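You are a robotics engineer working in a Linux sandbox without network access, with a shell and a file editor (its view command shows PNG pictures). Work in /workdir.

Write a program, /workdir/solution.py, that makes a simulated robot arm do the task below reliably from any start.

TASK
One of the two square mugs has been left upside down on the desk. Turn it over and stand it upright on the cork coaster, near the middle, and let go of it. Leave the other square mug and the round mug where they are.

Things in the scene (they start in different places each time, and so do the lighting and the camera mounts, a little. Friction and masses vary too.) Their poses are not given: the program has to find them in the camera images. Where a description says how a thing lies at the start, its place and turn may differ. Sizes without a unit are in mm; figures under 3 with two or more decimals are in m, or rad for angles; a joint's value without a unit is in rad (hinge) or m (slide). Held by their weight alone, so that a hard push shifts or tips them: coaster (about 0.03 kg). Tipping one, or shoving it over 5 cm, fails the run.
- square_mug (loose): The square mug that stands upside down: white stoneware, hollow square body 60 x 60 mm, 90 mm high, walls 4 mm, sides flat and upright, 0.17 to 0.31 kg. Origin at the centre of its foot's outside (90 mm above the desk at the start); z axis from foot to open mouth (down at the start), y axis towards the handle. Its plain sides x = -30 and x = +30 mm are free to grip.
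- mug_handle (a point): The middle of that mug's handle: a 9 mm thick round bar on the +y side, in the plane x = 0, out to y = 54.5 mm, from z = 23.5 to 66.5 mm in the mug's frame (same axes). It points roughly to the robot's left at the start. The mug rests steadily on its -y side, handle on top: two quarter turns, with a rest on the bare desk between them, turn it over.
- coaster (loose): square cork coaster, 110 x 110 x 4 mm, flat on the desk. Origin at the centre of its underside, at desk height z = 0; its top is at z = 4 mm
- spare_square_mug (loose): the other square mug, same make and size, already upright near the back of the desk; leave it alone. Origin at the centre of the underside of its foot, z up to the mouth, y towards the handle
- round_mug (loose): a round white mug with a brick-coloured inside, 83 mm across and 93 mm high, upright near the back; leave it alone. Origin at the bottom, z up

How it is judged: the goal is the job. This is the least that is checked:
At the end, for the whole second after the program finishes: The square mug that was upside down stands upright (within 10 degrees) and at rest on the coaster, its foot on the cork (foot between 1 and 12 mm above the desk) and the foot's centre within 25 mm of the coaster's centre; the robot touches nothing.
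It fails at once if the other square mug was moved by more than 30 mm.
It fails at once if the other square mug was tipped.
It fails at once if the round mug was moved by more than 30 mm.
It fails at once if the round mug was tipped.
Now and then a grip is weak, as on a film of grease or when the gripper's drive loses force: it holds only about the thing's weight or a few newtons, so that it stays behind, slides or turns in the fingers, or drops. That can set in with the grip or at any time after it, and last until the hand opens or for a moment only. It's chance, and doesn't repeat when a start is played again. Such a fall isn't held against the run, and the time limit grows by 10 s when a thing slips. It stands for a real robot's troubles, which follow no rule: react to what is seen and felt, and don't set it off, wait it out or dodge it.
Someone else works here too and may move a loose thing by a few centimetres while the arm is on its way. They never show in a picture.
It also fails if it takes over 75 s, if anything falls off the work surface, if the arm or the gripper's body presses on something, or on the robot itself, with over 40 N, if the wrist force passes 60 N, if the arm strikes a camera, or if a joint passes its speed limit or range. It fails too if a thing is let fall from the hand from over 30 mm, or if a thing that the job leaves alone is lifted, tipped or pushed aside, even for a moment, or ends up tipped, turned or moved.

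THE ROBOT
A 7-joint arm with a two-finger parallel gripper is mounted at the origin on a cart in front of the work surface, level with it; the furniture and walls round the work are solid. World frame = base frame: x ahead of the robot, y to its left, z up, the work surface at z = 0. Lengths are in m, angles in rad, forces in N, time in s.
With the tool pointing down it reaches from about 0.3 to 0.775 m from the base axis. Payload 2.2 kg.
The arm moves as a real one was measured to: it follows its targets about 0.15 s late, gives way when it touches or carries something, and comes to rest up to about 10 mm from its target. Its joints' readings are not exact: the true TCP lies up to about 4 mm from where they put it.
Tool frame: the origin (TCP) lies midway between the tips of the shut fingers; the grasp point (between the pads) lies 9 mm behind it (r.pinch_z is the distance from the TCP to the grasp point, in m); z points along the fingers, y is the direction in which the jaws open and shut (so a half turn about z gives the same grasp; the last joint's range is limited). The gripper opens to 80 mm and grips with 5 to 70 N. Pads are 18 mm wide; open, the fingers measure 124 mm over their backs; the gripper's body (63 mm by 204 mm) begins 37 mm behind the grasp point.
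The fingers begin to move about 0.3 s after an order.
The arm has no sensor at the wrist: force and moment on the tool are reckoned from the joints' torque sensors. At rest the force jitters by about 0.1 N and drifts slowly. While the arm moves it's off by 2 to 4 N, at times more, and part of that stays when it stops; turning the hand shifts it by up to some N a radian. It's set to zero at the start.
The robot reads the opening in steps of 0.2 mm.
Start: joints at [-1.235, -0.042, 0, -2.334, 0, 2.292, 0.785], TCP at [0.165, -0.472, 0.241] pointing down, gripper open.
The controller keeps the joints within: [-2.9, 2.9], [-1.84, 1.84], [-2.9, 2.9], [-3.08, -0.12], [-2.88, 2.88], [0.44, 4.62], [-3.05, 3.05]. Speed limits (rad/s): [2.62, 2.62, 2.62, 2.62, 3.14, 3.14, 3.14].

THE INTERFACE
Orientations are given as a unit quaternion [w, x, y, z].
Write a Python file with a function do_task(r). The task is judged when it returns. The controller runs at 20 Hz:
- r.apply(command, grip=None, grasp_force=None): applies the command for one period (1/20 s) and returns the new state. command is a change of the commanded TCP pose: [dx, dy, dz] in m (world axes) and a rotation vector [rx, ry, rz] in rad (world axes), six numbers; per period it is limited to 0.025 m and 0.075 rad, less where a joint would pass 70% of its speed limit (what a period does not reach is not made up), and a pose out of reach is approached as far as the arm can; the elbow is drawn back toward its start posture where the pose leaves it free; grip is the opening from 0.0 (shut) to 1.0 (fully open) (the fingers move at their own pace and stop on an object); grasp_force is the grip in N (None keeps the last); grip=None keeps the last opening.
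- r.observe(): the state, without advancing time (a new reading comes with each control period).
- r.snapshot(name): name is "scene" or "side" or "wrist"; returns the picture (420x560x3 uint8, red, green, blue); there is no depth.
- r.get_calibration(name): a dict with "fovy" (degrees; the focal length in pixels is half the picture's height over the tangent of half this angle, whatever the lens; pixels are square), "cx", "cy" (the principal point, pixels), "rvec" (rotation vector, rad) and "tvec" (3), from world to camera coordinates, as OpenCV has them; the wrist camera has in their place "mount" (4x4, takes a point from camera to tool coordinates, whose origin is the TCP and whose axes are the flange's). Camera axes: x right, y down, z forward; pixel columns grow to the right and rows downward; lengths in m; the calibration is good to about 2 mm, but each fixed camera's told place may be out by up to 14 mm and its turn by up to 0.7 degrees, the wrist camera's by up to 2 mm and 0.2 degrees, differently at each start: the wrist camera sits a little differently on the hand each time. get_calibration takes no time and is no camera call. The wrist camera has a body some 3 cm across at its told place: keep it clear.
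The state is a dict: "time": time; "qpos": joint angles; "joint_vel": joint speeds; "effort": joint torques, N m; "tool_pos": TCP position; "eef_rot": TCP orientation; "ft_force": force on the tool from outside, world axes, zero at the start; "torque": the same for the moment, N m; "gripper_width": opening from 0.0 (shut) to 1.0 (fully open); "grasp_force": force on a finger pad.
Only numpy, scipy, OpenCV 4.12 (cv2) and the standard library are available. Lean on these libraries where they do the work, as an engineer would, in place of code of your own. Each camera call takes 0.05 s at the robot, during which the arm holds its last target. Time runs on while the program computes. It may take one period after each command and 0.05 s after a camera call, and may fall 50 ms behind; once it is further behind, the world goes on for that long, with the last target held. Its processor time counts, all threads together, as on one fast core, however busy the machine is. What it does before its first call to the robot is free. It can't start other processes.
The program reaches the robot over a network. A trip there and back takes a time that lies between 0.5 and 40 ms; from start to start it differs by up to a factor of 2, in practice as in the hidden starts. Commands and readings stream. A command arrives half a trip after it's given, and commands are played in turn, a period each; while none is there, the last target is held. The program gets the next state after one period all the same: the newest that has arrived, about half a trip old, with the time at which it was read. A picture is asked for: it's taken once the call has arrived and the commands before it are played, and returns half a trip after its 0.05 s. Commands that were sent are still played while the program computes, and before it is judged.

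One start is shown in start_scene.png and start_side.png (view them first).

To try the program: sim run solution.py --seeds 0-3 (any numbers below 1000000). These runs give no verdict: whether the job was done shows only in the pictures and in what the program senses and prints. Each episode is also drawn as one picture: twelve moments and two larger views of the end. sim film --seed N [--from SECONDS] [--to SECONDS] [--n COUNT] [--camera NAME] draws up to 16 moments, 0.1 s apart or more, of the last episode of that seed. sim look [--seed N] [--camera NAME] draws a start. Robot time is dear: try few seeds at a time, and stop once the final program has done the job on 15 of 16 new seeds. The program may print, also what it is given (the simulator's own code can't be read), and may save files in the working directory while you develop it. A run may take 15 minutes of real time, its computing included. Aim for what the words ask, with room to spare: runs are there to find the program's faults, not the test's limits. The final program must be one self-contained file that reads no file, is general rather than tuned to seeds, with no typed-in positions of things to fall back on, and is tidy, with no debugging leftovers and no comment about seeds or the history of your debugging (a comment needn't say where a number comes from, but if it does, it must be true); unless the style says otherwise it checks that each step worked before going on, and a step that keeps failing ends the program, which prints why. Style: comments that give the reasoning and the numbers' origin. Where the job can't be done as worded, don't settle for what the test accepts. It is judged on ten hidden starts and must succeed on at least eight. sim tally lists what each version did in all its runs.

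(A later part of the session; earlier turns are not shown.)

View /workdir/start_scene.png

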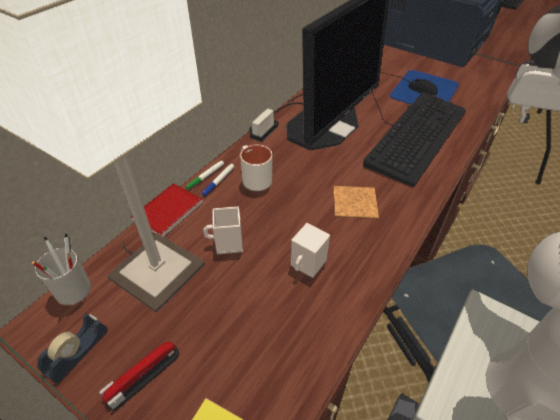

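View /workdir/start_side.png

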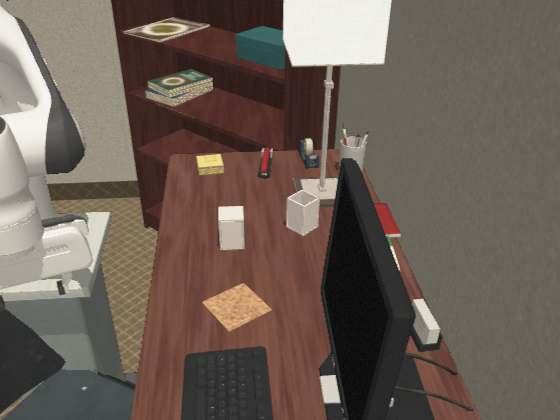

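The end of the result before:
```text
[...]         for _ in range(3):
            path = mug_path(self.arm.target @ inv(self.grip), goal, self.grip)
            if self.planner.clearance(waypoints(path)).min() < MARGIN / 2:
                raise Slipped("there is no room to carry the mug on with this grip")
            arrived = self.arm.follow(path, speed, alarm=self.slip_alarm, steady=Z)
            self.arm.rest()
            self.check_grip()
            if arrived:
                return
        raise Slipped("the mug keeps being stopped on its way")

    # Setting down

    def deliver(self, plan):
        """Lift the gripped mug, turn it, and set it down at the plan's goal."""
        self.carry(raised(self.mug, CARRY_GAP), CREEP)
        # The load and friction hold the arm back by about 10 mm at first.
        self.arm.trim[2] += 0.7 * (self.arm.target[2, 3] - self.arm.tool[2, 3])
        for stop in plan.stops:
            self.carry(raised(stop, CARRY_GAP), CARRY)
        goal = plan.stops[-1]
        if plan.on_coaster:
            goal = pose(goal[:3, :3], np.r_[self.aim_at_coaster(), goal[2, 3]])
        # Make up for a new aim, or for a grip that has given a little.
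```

```bash
cd /workdir && sed -n 830,890p solution.py; echo ......; sed -n 1196,1320p solution.py; cat dev/rec.py; cat dev/t3.py
```

```text
        return self.state["qpos"]

    @property
    def width(self):
        return OPENING * self.state["gripper_width"]

    @property
    def holding(self):
        """The pads are a mug's width apart and press on something, however weakly."""
        return abs(self.width - 2 * MUG.half[0]) < 0.005 and max(self.pad_forces) > 0.1

    def step(self, **fingers):
        command = difference(displaced(self.target, self.trim), self.sent)
        command /= max(1, norm(command[:3]) / 0.025, norm(command[3:]) / 0.075)
        self.sent = displaced(self.sent, command)
        self.state = self.robot.apply(command, **fingers)
        self.pad_forces.append(self.state["grasp_force"])

    def timed(self, path, speed):
        """One pose a period along a path, as fast as the tool and the joints may go."""
        tools = waypoints(path)
        steps = np.array([difference(b, a) for a, b in zip(tools, tools[1:])])
        needs = [norm(steps[:, :3], axis=1) / speed[0], norm(steps[:, 3:], axis=1) / speed[1]]
        joints = joint_path(self.joints, tools)
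        if joints is not None:  # the controller would drop what passes 70 %
            needs.append((np.abs(np.diff(joints, axis=0)) / (0.5 * JOINT_SPEED)).max(1))
        clock = np.r_[0, np.cumsum(maximum_filter1d(np.max(needs, axis=0), 3) + 1e-6)]
        time = np.arange(PERIOD / 2, clock[-1] + RUN_UP, PERIOD)
        progress = np.cumsum(np.minimum(np.minimum(time, time[::-1]), RUN_UP))
        return path(np.interp(progress / progress[-1], clock / clock[-1],
                              np.linspace(0, 1, len(clock))))

    def follow(self, path, speed, force=25.0, alarm=None, steady=np.zeros(3)):
        """Run along a path; False if a push or the alarm stopped it.  Errors from
        load and friction in the direction `steady` are trimmed out on the way.

        The force reading shifts by up to 10 N as the hand turns, so the
        default limit lies between that and the 40 N that would do harm."""
        at_first, trail = self.state["ft_force"], [self.target] * 7
        for self.target in self.timed(path, speed):
            self.step()
            trail.append(self.target)
            error = trail[-1 - LAG][:3, 3] - self.state["tool_pos"]
            self.trim[:3] += 0.12 * (error @ steady) * steady
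            if norm(self.state["ft_force"] - at_first) > force:
                self.target = trail[-7]  # back to before the touch
                return False
            if alarm and alarm():
                return False
        return True

    def move(self, goal, speed, **guards):
        return self.follow(hand_path(self.target, goal), speed, **guards)

    def rest(self):
        """Wait out the arm's lag, until it is still enough for a picture."""
        for count in range(20):
            before = self.tool
            self.step()
            if count >= 2 and near(self.tool, before, 0.0004, 0.002):
                return
......
            self.carry(raised(stop, CARRY_GAP), CARRY)
        goal = plan.stops[-1]
        if plan.on_coaster:
            goal = pose(goal[:3, :3], np.r_[self.aim_at_coaster(), goal[2, 3]])
        # Make up for a new aim, or for a grip that has given a little.
        if not near(self.arm.target @ inv(self.grip), raised(goal, CARRY_GAP), 0.003, deg(2.5)):
            self.carry(raised(goal, CARRY_GAP), CARRY)
        self.arm.lower((goal @ self.grip)[2, 3])
        if not (self.arm.holding and self.glance() and self.is_down()):
            raise Slipped("the mug has not come down flat")
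        self.let_go()

    def aim_at_coaster(self):
        """Where to send the mug that hovers over the coaster and hides it from the
        wrist camera.  The fixed cameras see both, which shows whether the coaster
        has moved and cancels the joints' reading errors, some 8 mm in this posture."""
        views = self.fixed_views()
        if views and self.update_coaster(views):
            seen = refine(MUG, views, self.mug, HOVERING)
            if seen.good:
                return (self.coaster - seen.pose + self.mug)[:2, 3]
        return self.coaster[:2, 3]

    def is_down(self):
        """Flat on a face and on the desk or the cork, as far as can be measured."""
        rot = self.mug[:3, :3]
        return (max(rot[2] @ axis for axis in FLAT) > np.cos(deg(9))
                and self.mug[2, 3] - MUG.depth(rot) < CORK_TOP + 0.007)

    def rescue(self):
        """After a slip the grip cannot be trusted: lay the mug down flat where it
        is, if it is still held, so that it can be gripped afresh.  True if it was
        seen to lie flat before the hand opened."""
        arm, flat = self.arm, False
        for _ in range(3):
            if not arm.holding:
                break
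            if not self.measure_grip():  # unseen: take away the gap under it by feel
                arm.lower(arm.tool[2, 3] - min(CARRY_GAP, self.planner.clearance(arm.tool) - MARGIN))
                break
            flat = self.is_down()
            if flat:
                break
            goal = self.planner.nearest_rest(arm.joints, self.mug, self.grip)
            if goal is None:  # no room to turn it: let it tip over from its lowest edge
                arm.lower(arm.tool[2, 3] - self.mug[2, 3] + MUG.depth(self.mug[:3, :3]))
                break
            start = arm.target @ inv(self.grip)
            arm.follow(mug_path(start, raised(goal, 0.010), self.grip), CARRY,
                       force=15.0, alarm=lambda: not arm.holding)
            arm.lower((goal @ self.grip)[2, 3])
        self.let_go()
        return flat

    def let_go(self):
        self.arm.open()
        self.withdraw()

    def withdraw(self):
        """Back the open hand off along its fingers."""
        arm = self.arm
        arm.relax()
        if not arm.move(raised(backed_off(arm.tool), 0.01), (0.16, 0.8), steady=arm.tool[:3, 1]):
            raise GiveUp("the hand is caught")
        arm.rest()

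    # The loop

    def offset(self):
        return norm(foot(self.mug)[:2] - self.coaster[:2, 3])

    def finished(self):
        # Setting it down again takes about 13 of the 75 s; if they are not left,
        # a mug that is still within the task's 25 mm stays.
        allowed = CENTRED if self.arm.state["time"] < 57 else 0.021
        return self.mug[2, 2] > np.cos(deg(5)) and self.offset() < allowed

    def advance(self):
        """One grasp and one set-down; raises Retry if the mug must be sought anew."""
        plan = self.planner.plan(self.arm.joints, self.arm.target, self.mug, self.coaster)
        self.grasp(plan)
        try:
            self.deliver(plan)
            self.say("set the mug down on the " + ("coaster" if plan.on_coaster else "desk"))
        except Slipped as trouble:
            self.say(f"{trouble}; putting it down")
            if not self.rescue():
                raise Retry("the mug may have fallen") from None
        if not self.look_round() and self.finished():
            raise Retry("the coaster is hidden")

    def locate(self):
        """Look from one lookout after another until everything is found."""
        for lookout in LOOKOUTS:
            try:
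                return self.survey(lookout) if self.mug is None else self.find_mug_again(lookout)
            except Retry as trouble:
                self.say(trouble)
        raise GiveUp("not found from any lookout")

    def run(self):
        self.locate()
        for _ in range(MAX_ROUNDS):
            try:
                self.advance()
            except Missed as trouble:
                self.say(f"{trouble}; aiming again")
            except Retry as trouble:
                self.say(trouble)
                self.locate()
            if self.finished():
                return self.say(f"done: upright, {1000 * self.offset():.0f} mm from the coaster's centre")
        raise GiveUp(f"not done after {MAX_ROUNDS} tries")


def do_task(r):
    job = Job(r)
    try:
        job.run()
    except GiveUp as reason:
        job.say(f"giving up: {reason}")
import sys,pickle,time,os,numpy as np
sys.path.insert(0,'/workdir');sys.dont_write_bytecode=True
import solution as S
np.set_printoptions(precision=4,suppress=True,linewidth=200)
FAULT=None
class Rec:
    def __init__(s,r): s.r=r;s.log=[];s.shots=[];s.pinch_z=r.pinch_z;s.job=None
    def observe(s): return s.r.observe()
    def get_calibration(s,n): return s.r.get_calibration(n)
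    def apply(s,c,**k):
        if FAULT: k=FAULT(s,k)
        st=s.r.apply(c,**k);s.log.append((st,s.job.arm.target.copy(),sys._getframe(2).f_code.co_name));return st
    def snapshot(s,n):
        im=s.r.snapshot(n);f=sys._getframe(2);tag=f.f_code.co_name
        s.shots.append(dict(cam=n,im=im,state=s.r.observe(),tag=tag,fits=[],cameras={k:v.copy() for k,v in s.job.cameras.items()},mug=s.job.mug,grip=s.job.grip,coaster=s.job.coaster));return im
def do_task(r):
    R=Rec(r);job=R.job=S.Job(R)
    ref=S.refine
    def refine(shape,views,start,prior):
        m=ref(shape,views,start,prior)
        w=[x for x in R.shots if x['cam']=='wrist'][-1];w['fits'].append((['MUG','COASTER','ROUND_MUG','BODY'][[S.MUG,S.COASTER,S.ROUND_MUG,S.BODY].index(shape)],tuple(m),start));return m
    S.refine=refine
    pl=job.planner.plan
    def plan(q,tool,mug,co):
        p=pl(q,tool,mug,co);a=lambda T:np.degrees(S.hand_angles(T))[:2].round()
        job.say('plan mug %s up %s coaster %s spare %s take %s put %s'%(mug[:2,3].round(3),mug[2,:3].round(2),co[:2,3].round(3),job.spare[:2,3].round(3),a(mug@p.grip),a(p.stops[-1]@p.grip)));return p
    job.planner.plan=plan
    try:
        job.run()
    except S.GiveUp as e: job.say('giving up: %s'%e)
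    finally:
        S.refine=ref
        name='/workdir/data/run_%d.pkl'%(abs(job.lenses['scene']['tvec'][0])*1e7%1e5)
        import cv2
        for x in R.shots[3:]: x['im']=cv2.imencode('.jpg',x['im'],[cv2.IMWRITE_JPEG_QUALITY,98,cv2.IMWRITE_JPEG_SAMPLING_FACTOR,cv2.IMWRITE_JPEG_SAMPLING_FACTOR_444])[1]
        pickle.dump((job.lenses,R.log,R.shots),open(name,'wb'));print(name)
exec(open('dev/t1.py').read().split("cal,log,shots=")[0])
import collections
cal,log,shots=pickle.load(open('data/p1.pkl','rb'))
j=Job(Fake(cal,shots[0]));P=j.planner;q0=P.transit(POSTURE,j.arm.tool,LOOKOUTS[0],None)[1]
rng=np.random.default_rng(0);U=rng.uniform
LAY=np.load('data/layouts.npy')[:-1];odd=len(sys.argv)>1
res=collections.Counter();why=collections.Counter()
def follows(q,path,extra=(),grip=None,f=P.follows):
    r=f(q,path,extra,grip)
    if r is None:
        tools=waypoints(path);room=P.clearance(tools,extra);tag='T' if len(extra) else 'C' if grip is not None else 'A'
        jp=joint_path(q,tools)
        if room.min()<.018: w='hand'+('' if P.clearance(tools).min()<.018 else '-mug')
        elif jp is None:w='ik'
        elif (jp<JOINT_LOW).any():w='low%s'%(np.where((jp<JOINT_LOW).any(0))[0]+1)
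        elif (jp>JOINT_HIGH).any():w='high%s'%(np.where((jp>JOINT_HIGH).any(0))[0]+1)
        elif np.abs(np.diff(jp,axis=0)).max()>.35:w='whip'
        else:
            frames = np.array([joint_frames(each) for each in jp[::2]]);link, centre, radius = map(np.array, zip(*ARM_BALLS));balls = transform(frames[:, link], centre[:, None])[:, :, 0]
            d=np.array([distance_to([b],balls)-radius for b in P.fixed+P.others]);i=np.unravel_index(d.argmin(),d.shape);w='ball%d-obs%d'%(i[2],i[0]) if d.min()<MARGIN else 'carried'
        why[tag+w]+=1
    return r
P.follows=follows
for it in range(int(sys.argv[2]) if odd else 168):
    while 1:
        m=np.array([U(.41,.59),U(-.05,.17)]);c=np.array([U(.41,.61),U(-.25,-.1)]);sp=np.array([U(.56,.74),U(-.08,.14)]);rd=np.array([U(.68,.76),U(-.23,-.08)])
        if odd: m=np.array([U(.37,.55),U(-.25,.12)])
        if norm(m-sp)>.115+.02*odd and (odd or norm(m-c)>.14) and norm(sp-rd)>.12 and norm(c-rd)>.15 and norm(c-sp)>.15 and norm(m-rd)>.13 and not(sp[0]>.61 and sp[1]>.07):break
    rot=turn(Z,deg(U(-45,45)))@turn(Y,np.pi);k=''
    row=LAY[it%len(LAY)];sp=row[4:6];c=row[6:8];rd=row[8:10]
    if not odd:
        m=row[1:3]+(U(-.025,.025,2) if it>=len(LAY) else 0)
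        if it<len(LAY): rot=turn(Z,deg(row[3]-90))@turn(Y,np.pi)
    if norm(m-sp)<.1 or odd and norm(m-sp)<.14: continue
    if odd: k=rng.integers(5);f=rng.integers(2);rot=turn(Z,U(0,7))@LIES[k]@(END_FOR_END[:3,:3] if f else np.eye(3));k=(int(k),int(f))
    mug=MUG.resting(rot,m);co=COASTER.resting(np.eye(3),c);P.avoid(MUG.resting(turn(Z,U(0,7)),sp),ROUND_MUG.resting(np.eye(3),rd))
    q,tool=q0,LOOKOUTS[0];o=[]
    try:
        for step in range(5):
            t=time.process_time();pl=P.plan(q,tool,mug,co);t=time.process_time()-t
            take,put=mug@pl.grip,pl.stops[-1]@pl.grip
            o.append('%s%s[%d,%d>%d,%d c%d,%d t%.2f]'%('xy'[int(abs(pl.grip[1,1])>.5)],'C' if pl.on_coaster else 'D',*np.degrees(hand_angles(take))[:2],*np.degrees(hand_angles(put))[:2],1000*P.clearance(take),1000*P.clearance(put),t))
            q=P.reach(q,tool,mug,pl.grip);st=[raised(x,CARRY_GAP) for x in [mug]+pl.stops]
            for a,b in zip(st,st[1:]): q=P.follows(q,mug_path(a,b,pl.grip),grip=pl.grip)
            tool=backed_off(put);q=P.follows(q,hand_path(put,tool));mug=pl.stops[-1]
            if pl.on_coaster:break
    except GiveUp as e:o.append('FAIL');step=-2
    res[k,step+1]+=1
    if step!=1 and not odd or step in(-2,3,4) or it<3: print(k,m.round(2),sp.round(2),c.round(2),rot[:,1].round(1),rot[:,2].round(1),*o,dict(why))
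    why.clear()
print(sorted(res.items()))
```

```bash
cd /workdir && cp solution.py dev/sol_bak_ctx.py && (time python3 dev/t3.py | tail -30) 2>&1; sim tally | tail -30
```

```text
import 1.147485545 260
 [0.46 0.07] [0.58 0.16] [ 0.42 -0.23] [0.3 1.  0. ] [ 0. -0. -1.] xD[73,29>103,-59 c20,31 t0.10] xC[103,37>58,-52 c33,40 t0.12] {'Thand-mug': 2}
 [ 0.45 -0.04] [ 0.69 -0.03] [ 0.53 -0.27] [0.5 0.8 0. ] [ 0. -0. -1.] xD[56,45>101,-45 c46,33 t0.14] xC[101,45>41,-45 c30,30 t0.11] {}
 [0.55 0.04] [0.71 0.02] [ 0.52 -0.21] [-0.7  0.7  0. ] [ 0.  0. -1.] xD[132,45>102,-45 c46,30 t0.14] xC[102,37>12,-52 c33,49 t0.15] {'Chand': 3}
 [0.62 0.05] [0.72 0.04] [ 0.54 -0.29] [0.3 1.  0. ] [ 0. -0. -1.] yD[-15,-22>14,-22 c37,64 t0.21] xD[104,52>104,-37 c30,33 t0.15] xC[104,37>29,-52 c33,33 t0.12] {'Thand-mug': 2, 'Chand': 1}
 [0.45 0.04] [0.56 0.09] [ 0.53 -0.18] [0.1 1.  0. ] [ 0. -0. -1.] yD[-4,-7>10,-7 c27,66 t0.32] xD[100,45>100,-44 c42,33 t0.14] xC[100,37>55,-52 c33,34 t0.10] {'Thand-mug': 2}
 [ 0.58 -0.04] [0.72 0.02] [ 0.41 -0.17] [0.2 1.  0. ] [ 0. -0. -1.] yD[-9,-7>5,-7 c36,66 t0.15] xD[95,52>95,-37 c30,25 t0.17] xC[95,37>65,-52 c33,51 t0.10] {'Thand': 6}
 [ 0.58 -0.05] [0.7  0.03] [ 0.46 -0.17] [-0.  1.  0.] [ 0.  0. -1.] yD[0,7>15,7 c30,66 t0.10] xD[105,52>105,-37 c30,33 t0.14] xC[105,37>60,-52 c33,51 t0.10] {'Thand-mug': 2}
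 [0.59 0.05] [0.72 0.01] [ 0.47 -0.14] [0.4 0.9 0. ] [ 0. -0. -1.] xD[69,-7>99,-7 c16,64 t0.23] xD[99,45>99,-44 c46,33 t0.13] xC[99,37>69,-52 c33,51 t0.09] {'Thand-mug': 2}
 [ 0.58 -0.09] [ 0.69 -0.02] [ 0.52 -0.22] [0. 1. 0.] [ 0. -0. -1.] yD[-1,-7>13,-7 c35,66 t0.21] xD[103,45>88,-45 c46,33 t0.15] xC[88,37>58,-52 c33,26 t0.10] {'Thand-mug': 2}
 [0.57 0.1 ] [0.69 0.01] [ 0.51 -0.2 ] [0.3 1.  0. ] [ 0. -0. -1.] yD[-17,-7>12,-7 c46,66 t0.13] xD[102,45>102,-45 c46,33 t0.15] xC[102,45>57,-45 c30,42 t0.10] {'Thand-mug': 2}
 [0.6  0.01] [0.72 0.03] [ 0.54 -0.21] [0.3 0.9 0. ] [ 0. -0. -1.] xD[70,-7>100,-7 c18,62 t0.18] xD[100,52>100,-37 c30,33 t0.14] xC[100,37>40,-52 c33,35 t0.11] {'Thand-mug': 2}
 [0.62 0.04] [0.72 0.04] [ 0.54 -0.29] [-0.2  1.   0. ] [ 0.  0. -1.] yD[11,-15>11,-14 c30,63 t0.10] xD[101,52>101,-37 c30,33 t0.18] xC[101,45>41,-45 c30,31 t0.10] {'Thand-mug': 2, 'Thand': 4}
 [0.56 0.03] [ 0.73 -0.  ] [ 0.46 -0.22] [0.5 0.9 0. ] [ 0. -0. -1.] xD[63,-7>93,-7 c29,64 t0.66] xD[93,45>93,-45 c46,33 t0.13] xC[93,37>63,-52 c33,44 t0.10] {'Thand': 6, 'Thand-mug': 2}
 [ 0.59 -0.04] [0.72 0.02] [ 0.41 -0.17] [0.7 0.7 0. ] [ 0. -0. -1.] yD[-44,-7>15,-7 c20,66 t0.13] xD[105,52>105,-37 c30,28 t0.18] xC[105,37>60,-52 c33,51 t0.11] {'Thand-mug': 2, 'Thand': 4}
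 [ 0.6  -0.07] [0.7  0.03] [ 0.46 -0.17] [-0.5  0.9  0. ] [ 0.  0. -1.] FAIL {}
 [0.61 0.02] [0.72 0.01] [ 0.47 -0.14] [0.6 0.8 0. ] [ 0. -0. -1.] xD[53,-7>98,-7 c12,64 t0.24] xD[98,45>98,-45 c46,33 t0.13] xC[98,37>68,-52 c33,51 t0.11] {'Thand-mug': 2}
 [ 0.58 -0.07] [ 0.69 -0.02] [ 0.52 -0.22] [0.6 0.8 0. ] [ 0. -0. -1.] xD[52,-7>97,-7 c28,64 t0.33] xD[97,45>97,-45 c46,33 t0.14] xC[97,37>52,-52 c33,36 t0.10] {'Thand-mug': 2}
 [ 0.58 -0.17] [0.71 0.02] [ 0.41 -0.27] [0.7 0.8 0. ] [ 0. -0. -1.] yD[-40,-7>4,-7 c32,66 t0.29] xD[94,52>94,-37 c30,33 t0.17] xC[94,45>49,-45 c30,30 t0.10] {'Thand-mug': 2, 'Thand': 4}
 [0.45 0.03] [0.56 0.09] [ 0.53 -0.18] [-0.7  0.7  0. ] [ 0.  0. -1.] yD[43,-7>13,-7 c34,66 t0.13] xD[103,45>103,-44 c30,33 t0.14] xC[103,37>58,-52 c31,32 t0.10] {'Thand-mug': 2}
 [ 0.54 -0.07] [0.66 0.  ] [ 0.4  -0.25] [0.1 1.  0. ] [ 0. -0. -1.] yD[-5,-7>9,-7 c34,66 t0.39] xD[99,45>99,-44 c46,33 t0.23] xC[99,45>54,-45 c30,32 t0.16] {'Thand-mug': 2}
 [ 0.57 -0.05] [0.7  0.03] [ 0.46 -0.17] [-0.2  1.   0. ] [ 0.  0. -1.] yD[14,7>14,7 c25,66 t0.22] xD[104,52>104,-37 c30,32 t0.23] xC[104,37>59,-52 c33,51 t0.16] {'Thand-mug': 2}
 [ 0.56 -0.08] [0.71 0.04] [ 0.43 -0.25] [0.6 0.8 0. ] [ 0. -0. -1.] xD[50,-7>95,-7 c22,59 t0.51] xD[95,45>95,-45 c46,33 t0.22] xC[95,44>50,-45 c30,30 t0.17] {'Thand-mug': 2}
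 [ 0.56 -0.1 ] [ 0.69 -0.02] [ 0.52 -0.22] [0.2 1.  0. ] [ 0. -0. -1.] yD[-8,-7>6,-7 c41,66 t0.41] xD[96,45>96,-44 c46,33 t0.29] xC[96,37>51,-52 c33,37 t0.18] {'Thand-mug': 2, 'Thand': 4}
 [0.58 0.12] [0.69 0.01] [ 0.51 -0.2 ] [0.3 1.  0. ] [ 0. -0. -1.] yD[-15,-15>14,-15 c36,63 t0.09] xD[104,45>104,-45 c45,33 t0.14] xC[104,45>59,-45 c30,41 t0.09] {'Thand-mug': 2}
 [ 0.6  -0.01] [0.72 0.03] [ 0.54 -0.21] [-0.1  1.   0. ] [ 0.  0. -1.] yD[4,-7>4,-7 c33,66 t0.19] xD[94,45>94,-45 c46,33 t0.17] xC[94,45>34,-45 c30,40 t0.10] {'Thand': 6}
 [ 0.6  -0.17] [0.71 0.02] [ 0.41 -0.27] [0.7 0.8 0. ] [ 0. -0. -1.] yD[-41,7>3,7 c35,66 t0.13] xD[93,52>93,-37 c30,33 t0.17] xC[93,45>48,-45 c30,30 t0.10] {'Thand-mug': 2, 'Thand': 4}
[(('', -1), 1), (('', 2), 144), (('', 3), 22)]

real	1m5.153s
user	1m3.189s
sys	0m2.427s
version 1, dev/probe0.py: 1 runs, on seeds 0; peak wrist force 0 N, highest fall 0 mm, largest shift of a thing to be left alone 0 mm
version 2, dev/probe1.py: 1 runs, on seeds 0; peak wrist force 4 N, highest fall 0 mm, largest shift of a thing to be left alone 0 mm
version 3, dev/probe2.py: 9 runs, on seeds 10-14,20-23; peak wrist force 1 N, highest fall 0 mm, largest shift of a thing to be left alone 0 mm
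version 4, dev/rec.py: 11 runs, on seeds 0-4,10-15; peak wrist force 10 N, highest fall 0 mm, largest shift of a thing to be left alone 0 mm
version 5, dev/f_a.py: 1 runs, on seeds 5; peak wrist force 8 N, highest fall 34 mm, largest shift of a thing to be left alone 0 mm
version 6, dev/f_a.py: 1 runs, on seeds 6; peak wrist force 7 N, highest fall 0 mm, largest shift of a thing to be left alone 0 mm
version 7, dev/f_a.py: 2 runs, on seeds 15; peak wrist force 26 N, highest fall 20 mm, largest shift of a thing to be left alone 0 mm
version 8, dev/rec.py: 5 runs, on seeds 15-19; peak wrist force 16 N, highest fall 1 mm, largest shift of a thing to be left alone 0 mm
The program as it stands hasn't run.
```

```bash
cd /workdir && cat > dev/t13.py <<'E'
exec(open('dev/t1.py').read().split("cal,log,shots=")[0])
import collections
cal,log,shots=pickle.load(open('data/p1.pkl','rb'))
j=Job(Fake(cal,shots[0]));P=j.planner;q0=P.transit(POSTURE,j.arm.tool,LOOKOUTS[0],None)[1]
LAY=np.load('data/layouts.npy')[:-1]
row=[r for r in LAY if norm(r[4:6]-[.7,.03])<.01 and norm(r[6:8]-[.46,-.17])<.012][0];print(row)
sp=row[4:6];c=row[6:8];rd=row[8:10]
for syaw in range(0,360,45):
  out=[]
  for yaw in (15,30,40):
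    mug=MUG.resting(turn(Z,deg(yaw))@turn(Y,np.pi),np.array([.6,-.07]));co=COASTER.resting(np.eye(3),c)
    for extra in (0,-.005):
        P.avoid(MUG.resting(turn(Z,deg(syaw)),sp),ROUND_MUG.resting(np.eye(3),rd));P.others=grown(P.others,extra)
        try: pl=P.plan(q0,LOOKOUTS[0],mug,co);out.append('ok%d'%(1000*P.clearance(mug@pl.grip)))
        except GiveUp: out.append('FAIL')
  print(syaw,out)
print(LAY.round(2))
E
python3 dev/t13.py
```

```text
import 1.133409464 260
[41.      0.5767 -0.0494 90.3386  0.7013  0.0253  0.4604 -0.1669  0.685  -0.1182  0.1452  0.1653]
0 ['FAIL', 'ok10', 'FAIL', 'ok14', 'ok14', 'ok24']
45 ['FAIL', 'ok10', 'FAIL', 'ok10', 'ok11', 'ok17']
90 ['FAIL', 'ok10', 'FAIL', 'ok14', 'ok17', 'ok23']
135 ['FAIL', 'ok10', 'FAIL', 'ok10', 'ok11', 'ok17']
180 ['FAIL', 'ok10', 'FAIL', 'ok14', 'ok14', 'ok24']
225 ['FAIL', 'ok10', 'FAIL', 'ok10', 'ok11', 'ok17']
270 ['FAIL', 'ok10', 'FAIL', 'ok14', 'ok14', 'ok24']
315 ['FAIL', 'ok10', 'FAIL', 'ok10', 'ok11', 'ok17']
[[ 10.     0.46   0.07  73.1    0.58   0.16   0.42  -0.23   0.72  -0.13   0.16   0.3 ]
 [ 11.     0.45  -0.04  56.77   0.69  -0.03   0.53  -0.27   0.71  -0.15   0.25   0.24]
 [ 12.     0.55   0.04 132.45   0.71   0.02   0.52  -0.21   0.69  -0.13   0.17   0.25]
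 [ 13.     0.62   0.05  74.51   0.72   0.04   0.54  -0.29   0.73  -0.2    0.1    0.34]
 [ 14.     0.51  -0.04  85.31   0.67   0.04   0.58  -0.27   0.72  -0.17   0.18   0.24]
 [ 15.     0.48   0.15  81.4    0.66   0.05   0.54  -0.3    0.71  -0.14   0.21   0.45]
 [ 16.     0.41  -0.11  57.45   0.67  -0.01   0.37  -0.29   0.69  -0.16   0.28   0.18]
 [ 17.     0.52  -0.06  85.18   0.72  -0.01   0.51  -0.27   0.7   -0.15   0.21   0.21]
 [ 18.     0.53   0.06  65.69   0.69  -0.     0.4   -0.22   0.74  -0.16   0.17   0.31]
 [ 19.     0.54   0.04  67.71   0.73  -0.     0.46  -0.22   0.74  -0.19   0.2    0.28]
 [ 20.     0.47  -0.1   69.92   0.68   0.02   0.48  -0.28   0.7   -0.19   0.24   0.18]
 [ 21.     0.48  -0.11 123.27   0.68   0.02   0.46  -0.27   0.74  -0.17   0.25   0.16]
 [ 22.     0.45   0.04  85.8    0.56   0.09   0.53  -0.18   0.71  -0.2    0.12   0.23]
 [ 23.     0.5    0.09  87.62   0.68   0.01   0.51  -0.14   0.73  -0.2    0.2    0.24]
 [ 25.     0.49  -0.04  68.17   0.65   0.01   0.45  -0.22   0.72  -0.17   0.17   0.18]
 [ 28.     0.43   0.07 131.78   0.68   0.01   0.48  -0.26   0.74  -0.2    0.25   0.33]
 [ 29.     0.48  -0.02  76.64   0.67   0.01   0.55  -0.25   0.73  -0.16   0.19   0.24]
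 [ 30.     0.43  -0.02  62.23   0.69   0.01   0.45  -0.26   0.76  -0.17   0.27   0.24]
 [ 31.     0.53  -0.03  97.23   0.59   0.12   0.52  -0.2    0.72  -0.14   0.16   0.17]
 [ 32.     0.56  -0.08 127.53   0.72  -0.02   0.4   -0.24   0.72  -0.17   0.18   0.23]
 [ 33.     0.58  -0.04  80.9    0.72   0.02   0.41  -0.17   0.71  -0.12   0.16   0.21]
 [ 34.     0.48   0.07  67.32   0.67   0.04   0.44  -0.19   0.71  -0.18   0.19   0.26]
 [ 35.     0.43   0.02  56.87   0.58   0.15   0.48  -0.23   0.75  -0.17   0.19   0.26]
 [ 36.     0.52  -0.07  67.5    0.66   0.     0.4   -0.25   0.71  -0.13   0.16   0.21]
 [ 37.     0.47   0.13 101.47   0.68  -0.05   0.52  -0.27   0.73  -0.15   0.27   0.4 ]
 [ 38.     0.5   -0.12  48.86   0.68  -0.03   0.52  -0.27   0.76  -0.18   0.2    0.16]
 [ 39.     0.46   0.06  86.51   0.72   0.05   0.54  -0.21   0.7   -0.14   0.26   0.28]
 [ 40.     0.5   -0.01  51.32   0.69   0.01   0.45  -0.25   0.72  -0.22   0.19   0.25]
 [ 41.     0.58  -0.05  90.34   0.7    0.03   0.46  -0.17   0.69  -0.12   0.15   0.17]
 [ 42.     0.59   0.05  69.02   0.72   0.01   0.47  -0.14   0.73  -0.18   0.14   0.22]
 [ 43.     0.57  -0.07  94.47   0.71   0.04   0.43  -0.25   0.71  -0.13   0.17   0.23]
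 [ 44.     0.58  -0.09  88.94   0.69  -0.02   0.52  -0.22   0.73  -0.18   0.13   0.14]
 [ 45.     0.44  -0.09  52.68   0.7   -0.02   0.57  -0.25   0.74  -0.17   0.27   0.2 ]
 [ 46.     0.5   -0.06  82.09   0.71   0.03   0.4   -0.21   0.75  -0.17   0.23   0.18]
 [ 47.     0.46  -0.03  48.36   0.72  -0.03   0.48  -0.2    0.74  -0.15   0.26   0.18]
 [ 48.     0.46  -0.03  81.14   0.7   -0.04   0.57  -0.29   0.74  -0.16   0.24   0.28]
 [ 49.     0.49   0.09  91.45   0.68  -0.01   0.54  -0.27   0.73  -0.15   0.22   0.37]
 [ 50.     0.48  -0.    90.12   0.69   0.01   0.43  -0.16   0.71  -0.16   0.21   0.16]
 [ 51.     0.44  -0.13 119.37   0.7    0.02   0.4   -0.27   0.7   -0.18   0.3    0.14]
 [ 52.     0.46   0.06  66.09   0.69  -0.     0.49  -0.25   0.72  -0.17   0.24   0.32]
 [ 53.     0.52   0.02  99.92   0.71   0.01   0.55  -0.26   0.71  -0.2    0.2    0.28]
 [ 54.     0.57   0.1   72.77   0.69   0.01   0.51  -0.2    0.71  -0.14   0.15   0.31]
 [ 55.     0.52   0.06  49.22   0.71   0.01   0.42  -0.15   0.69  -0.16   0.2    0.23]
 [ 56.     0.47  -0.13  72.7    0.7    0.01   0.52  -0.28   0.74  -0.21   0.27   0.16]
 [ 57.     0.6    0.01  70.26   0.72   0.03   0.54  -0.21   0.73  -0.13   0.12   0.22]
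 [ 58.     0.5   -0.06 125.96   0.67   0.02   0.6   -0.19   0.72  -0.12   0.19   0.16]
 [ 59.     0.45   0.02  45.21   0.66   0.02   0.53  -0.25   0.74  -0.19   0.21   0.28]
 [ 60.     0.58  -0.16  79.57   0.71   0.02   0.41  -0.27   0.73  -0.2    0.23   0.2 ]
 [ 61.     0.51  -0.06  85.11   0.66   0.03   0.4   -0.26   0.71  -0.18   0.18   0.24]
 [ 62.     0.51   0.01  47.68   0.7    0.01   0.56  -0.22   0.69  -0.2    0.18   0.23]
 [ 63.     0.48   0.12  92.88   0.72   0.02   0.43  -0.24   0.72  -0.16   0.25   0.37]
 [ 64.     0.59  -0.12  71.76   0.73  -0.03   0.38  -0.28   0.74  -0.14   0.17   0.26]
 [ 65.     0.47   0.11  55.39   0.66  -0.06   0.5   -0.18   0.67  -0.06   0.25   0.29]
 [ 66.     0.52  -0.08  71.84   0.72  -0.     0.4   -0.22   0.74  -0.16   0.22   0.18]
 [ 67.     0.5   -0.14  58.47   0.66  -0.01   0.48  -0.29   0.75  -0.19   0.21   0.15]
 [ 68.     0.43   0.04  64.21   0.68  -0.05   0.47  -0.28   0.71  -0.17   0.27   0.32]]
```

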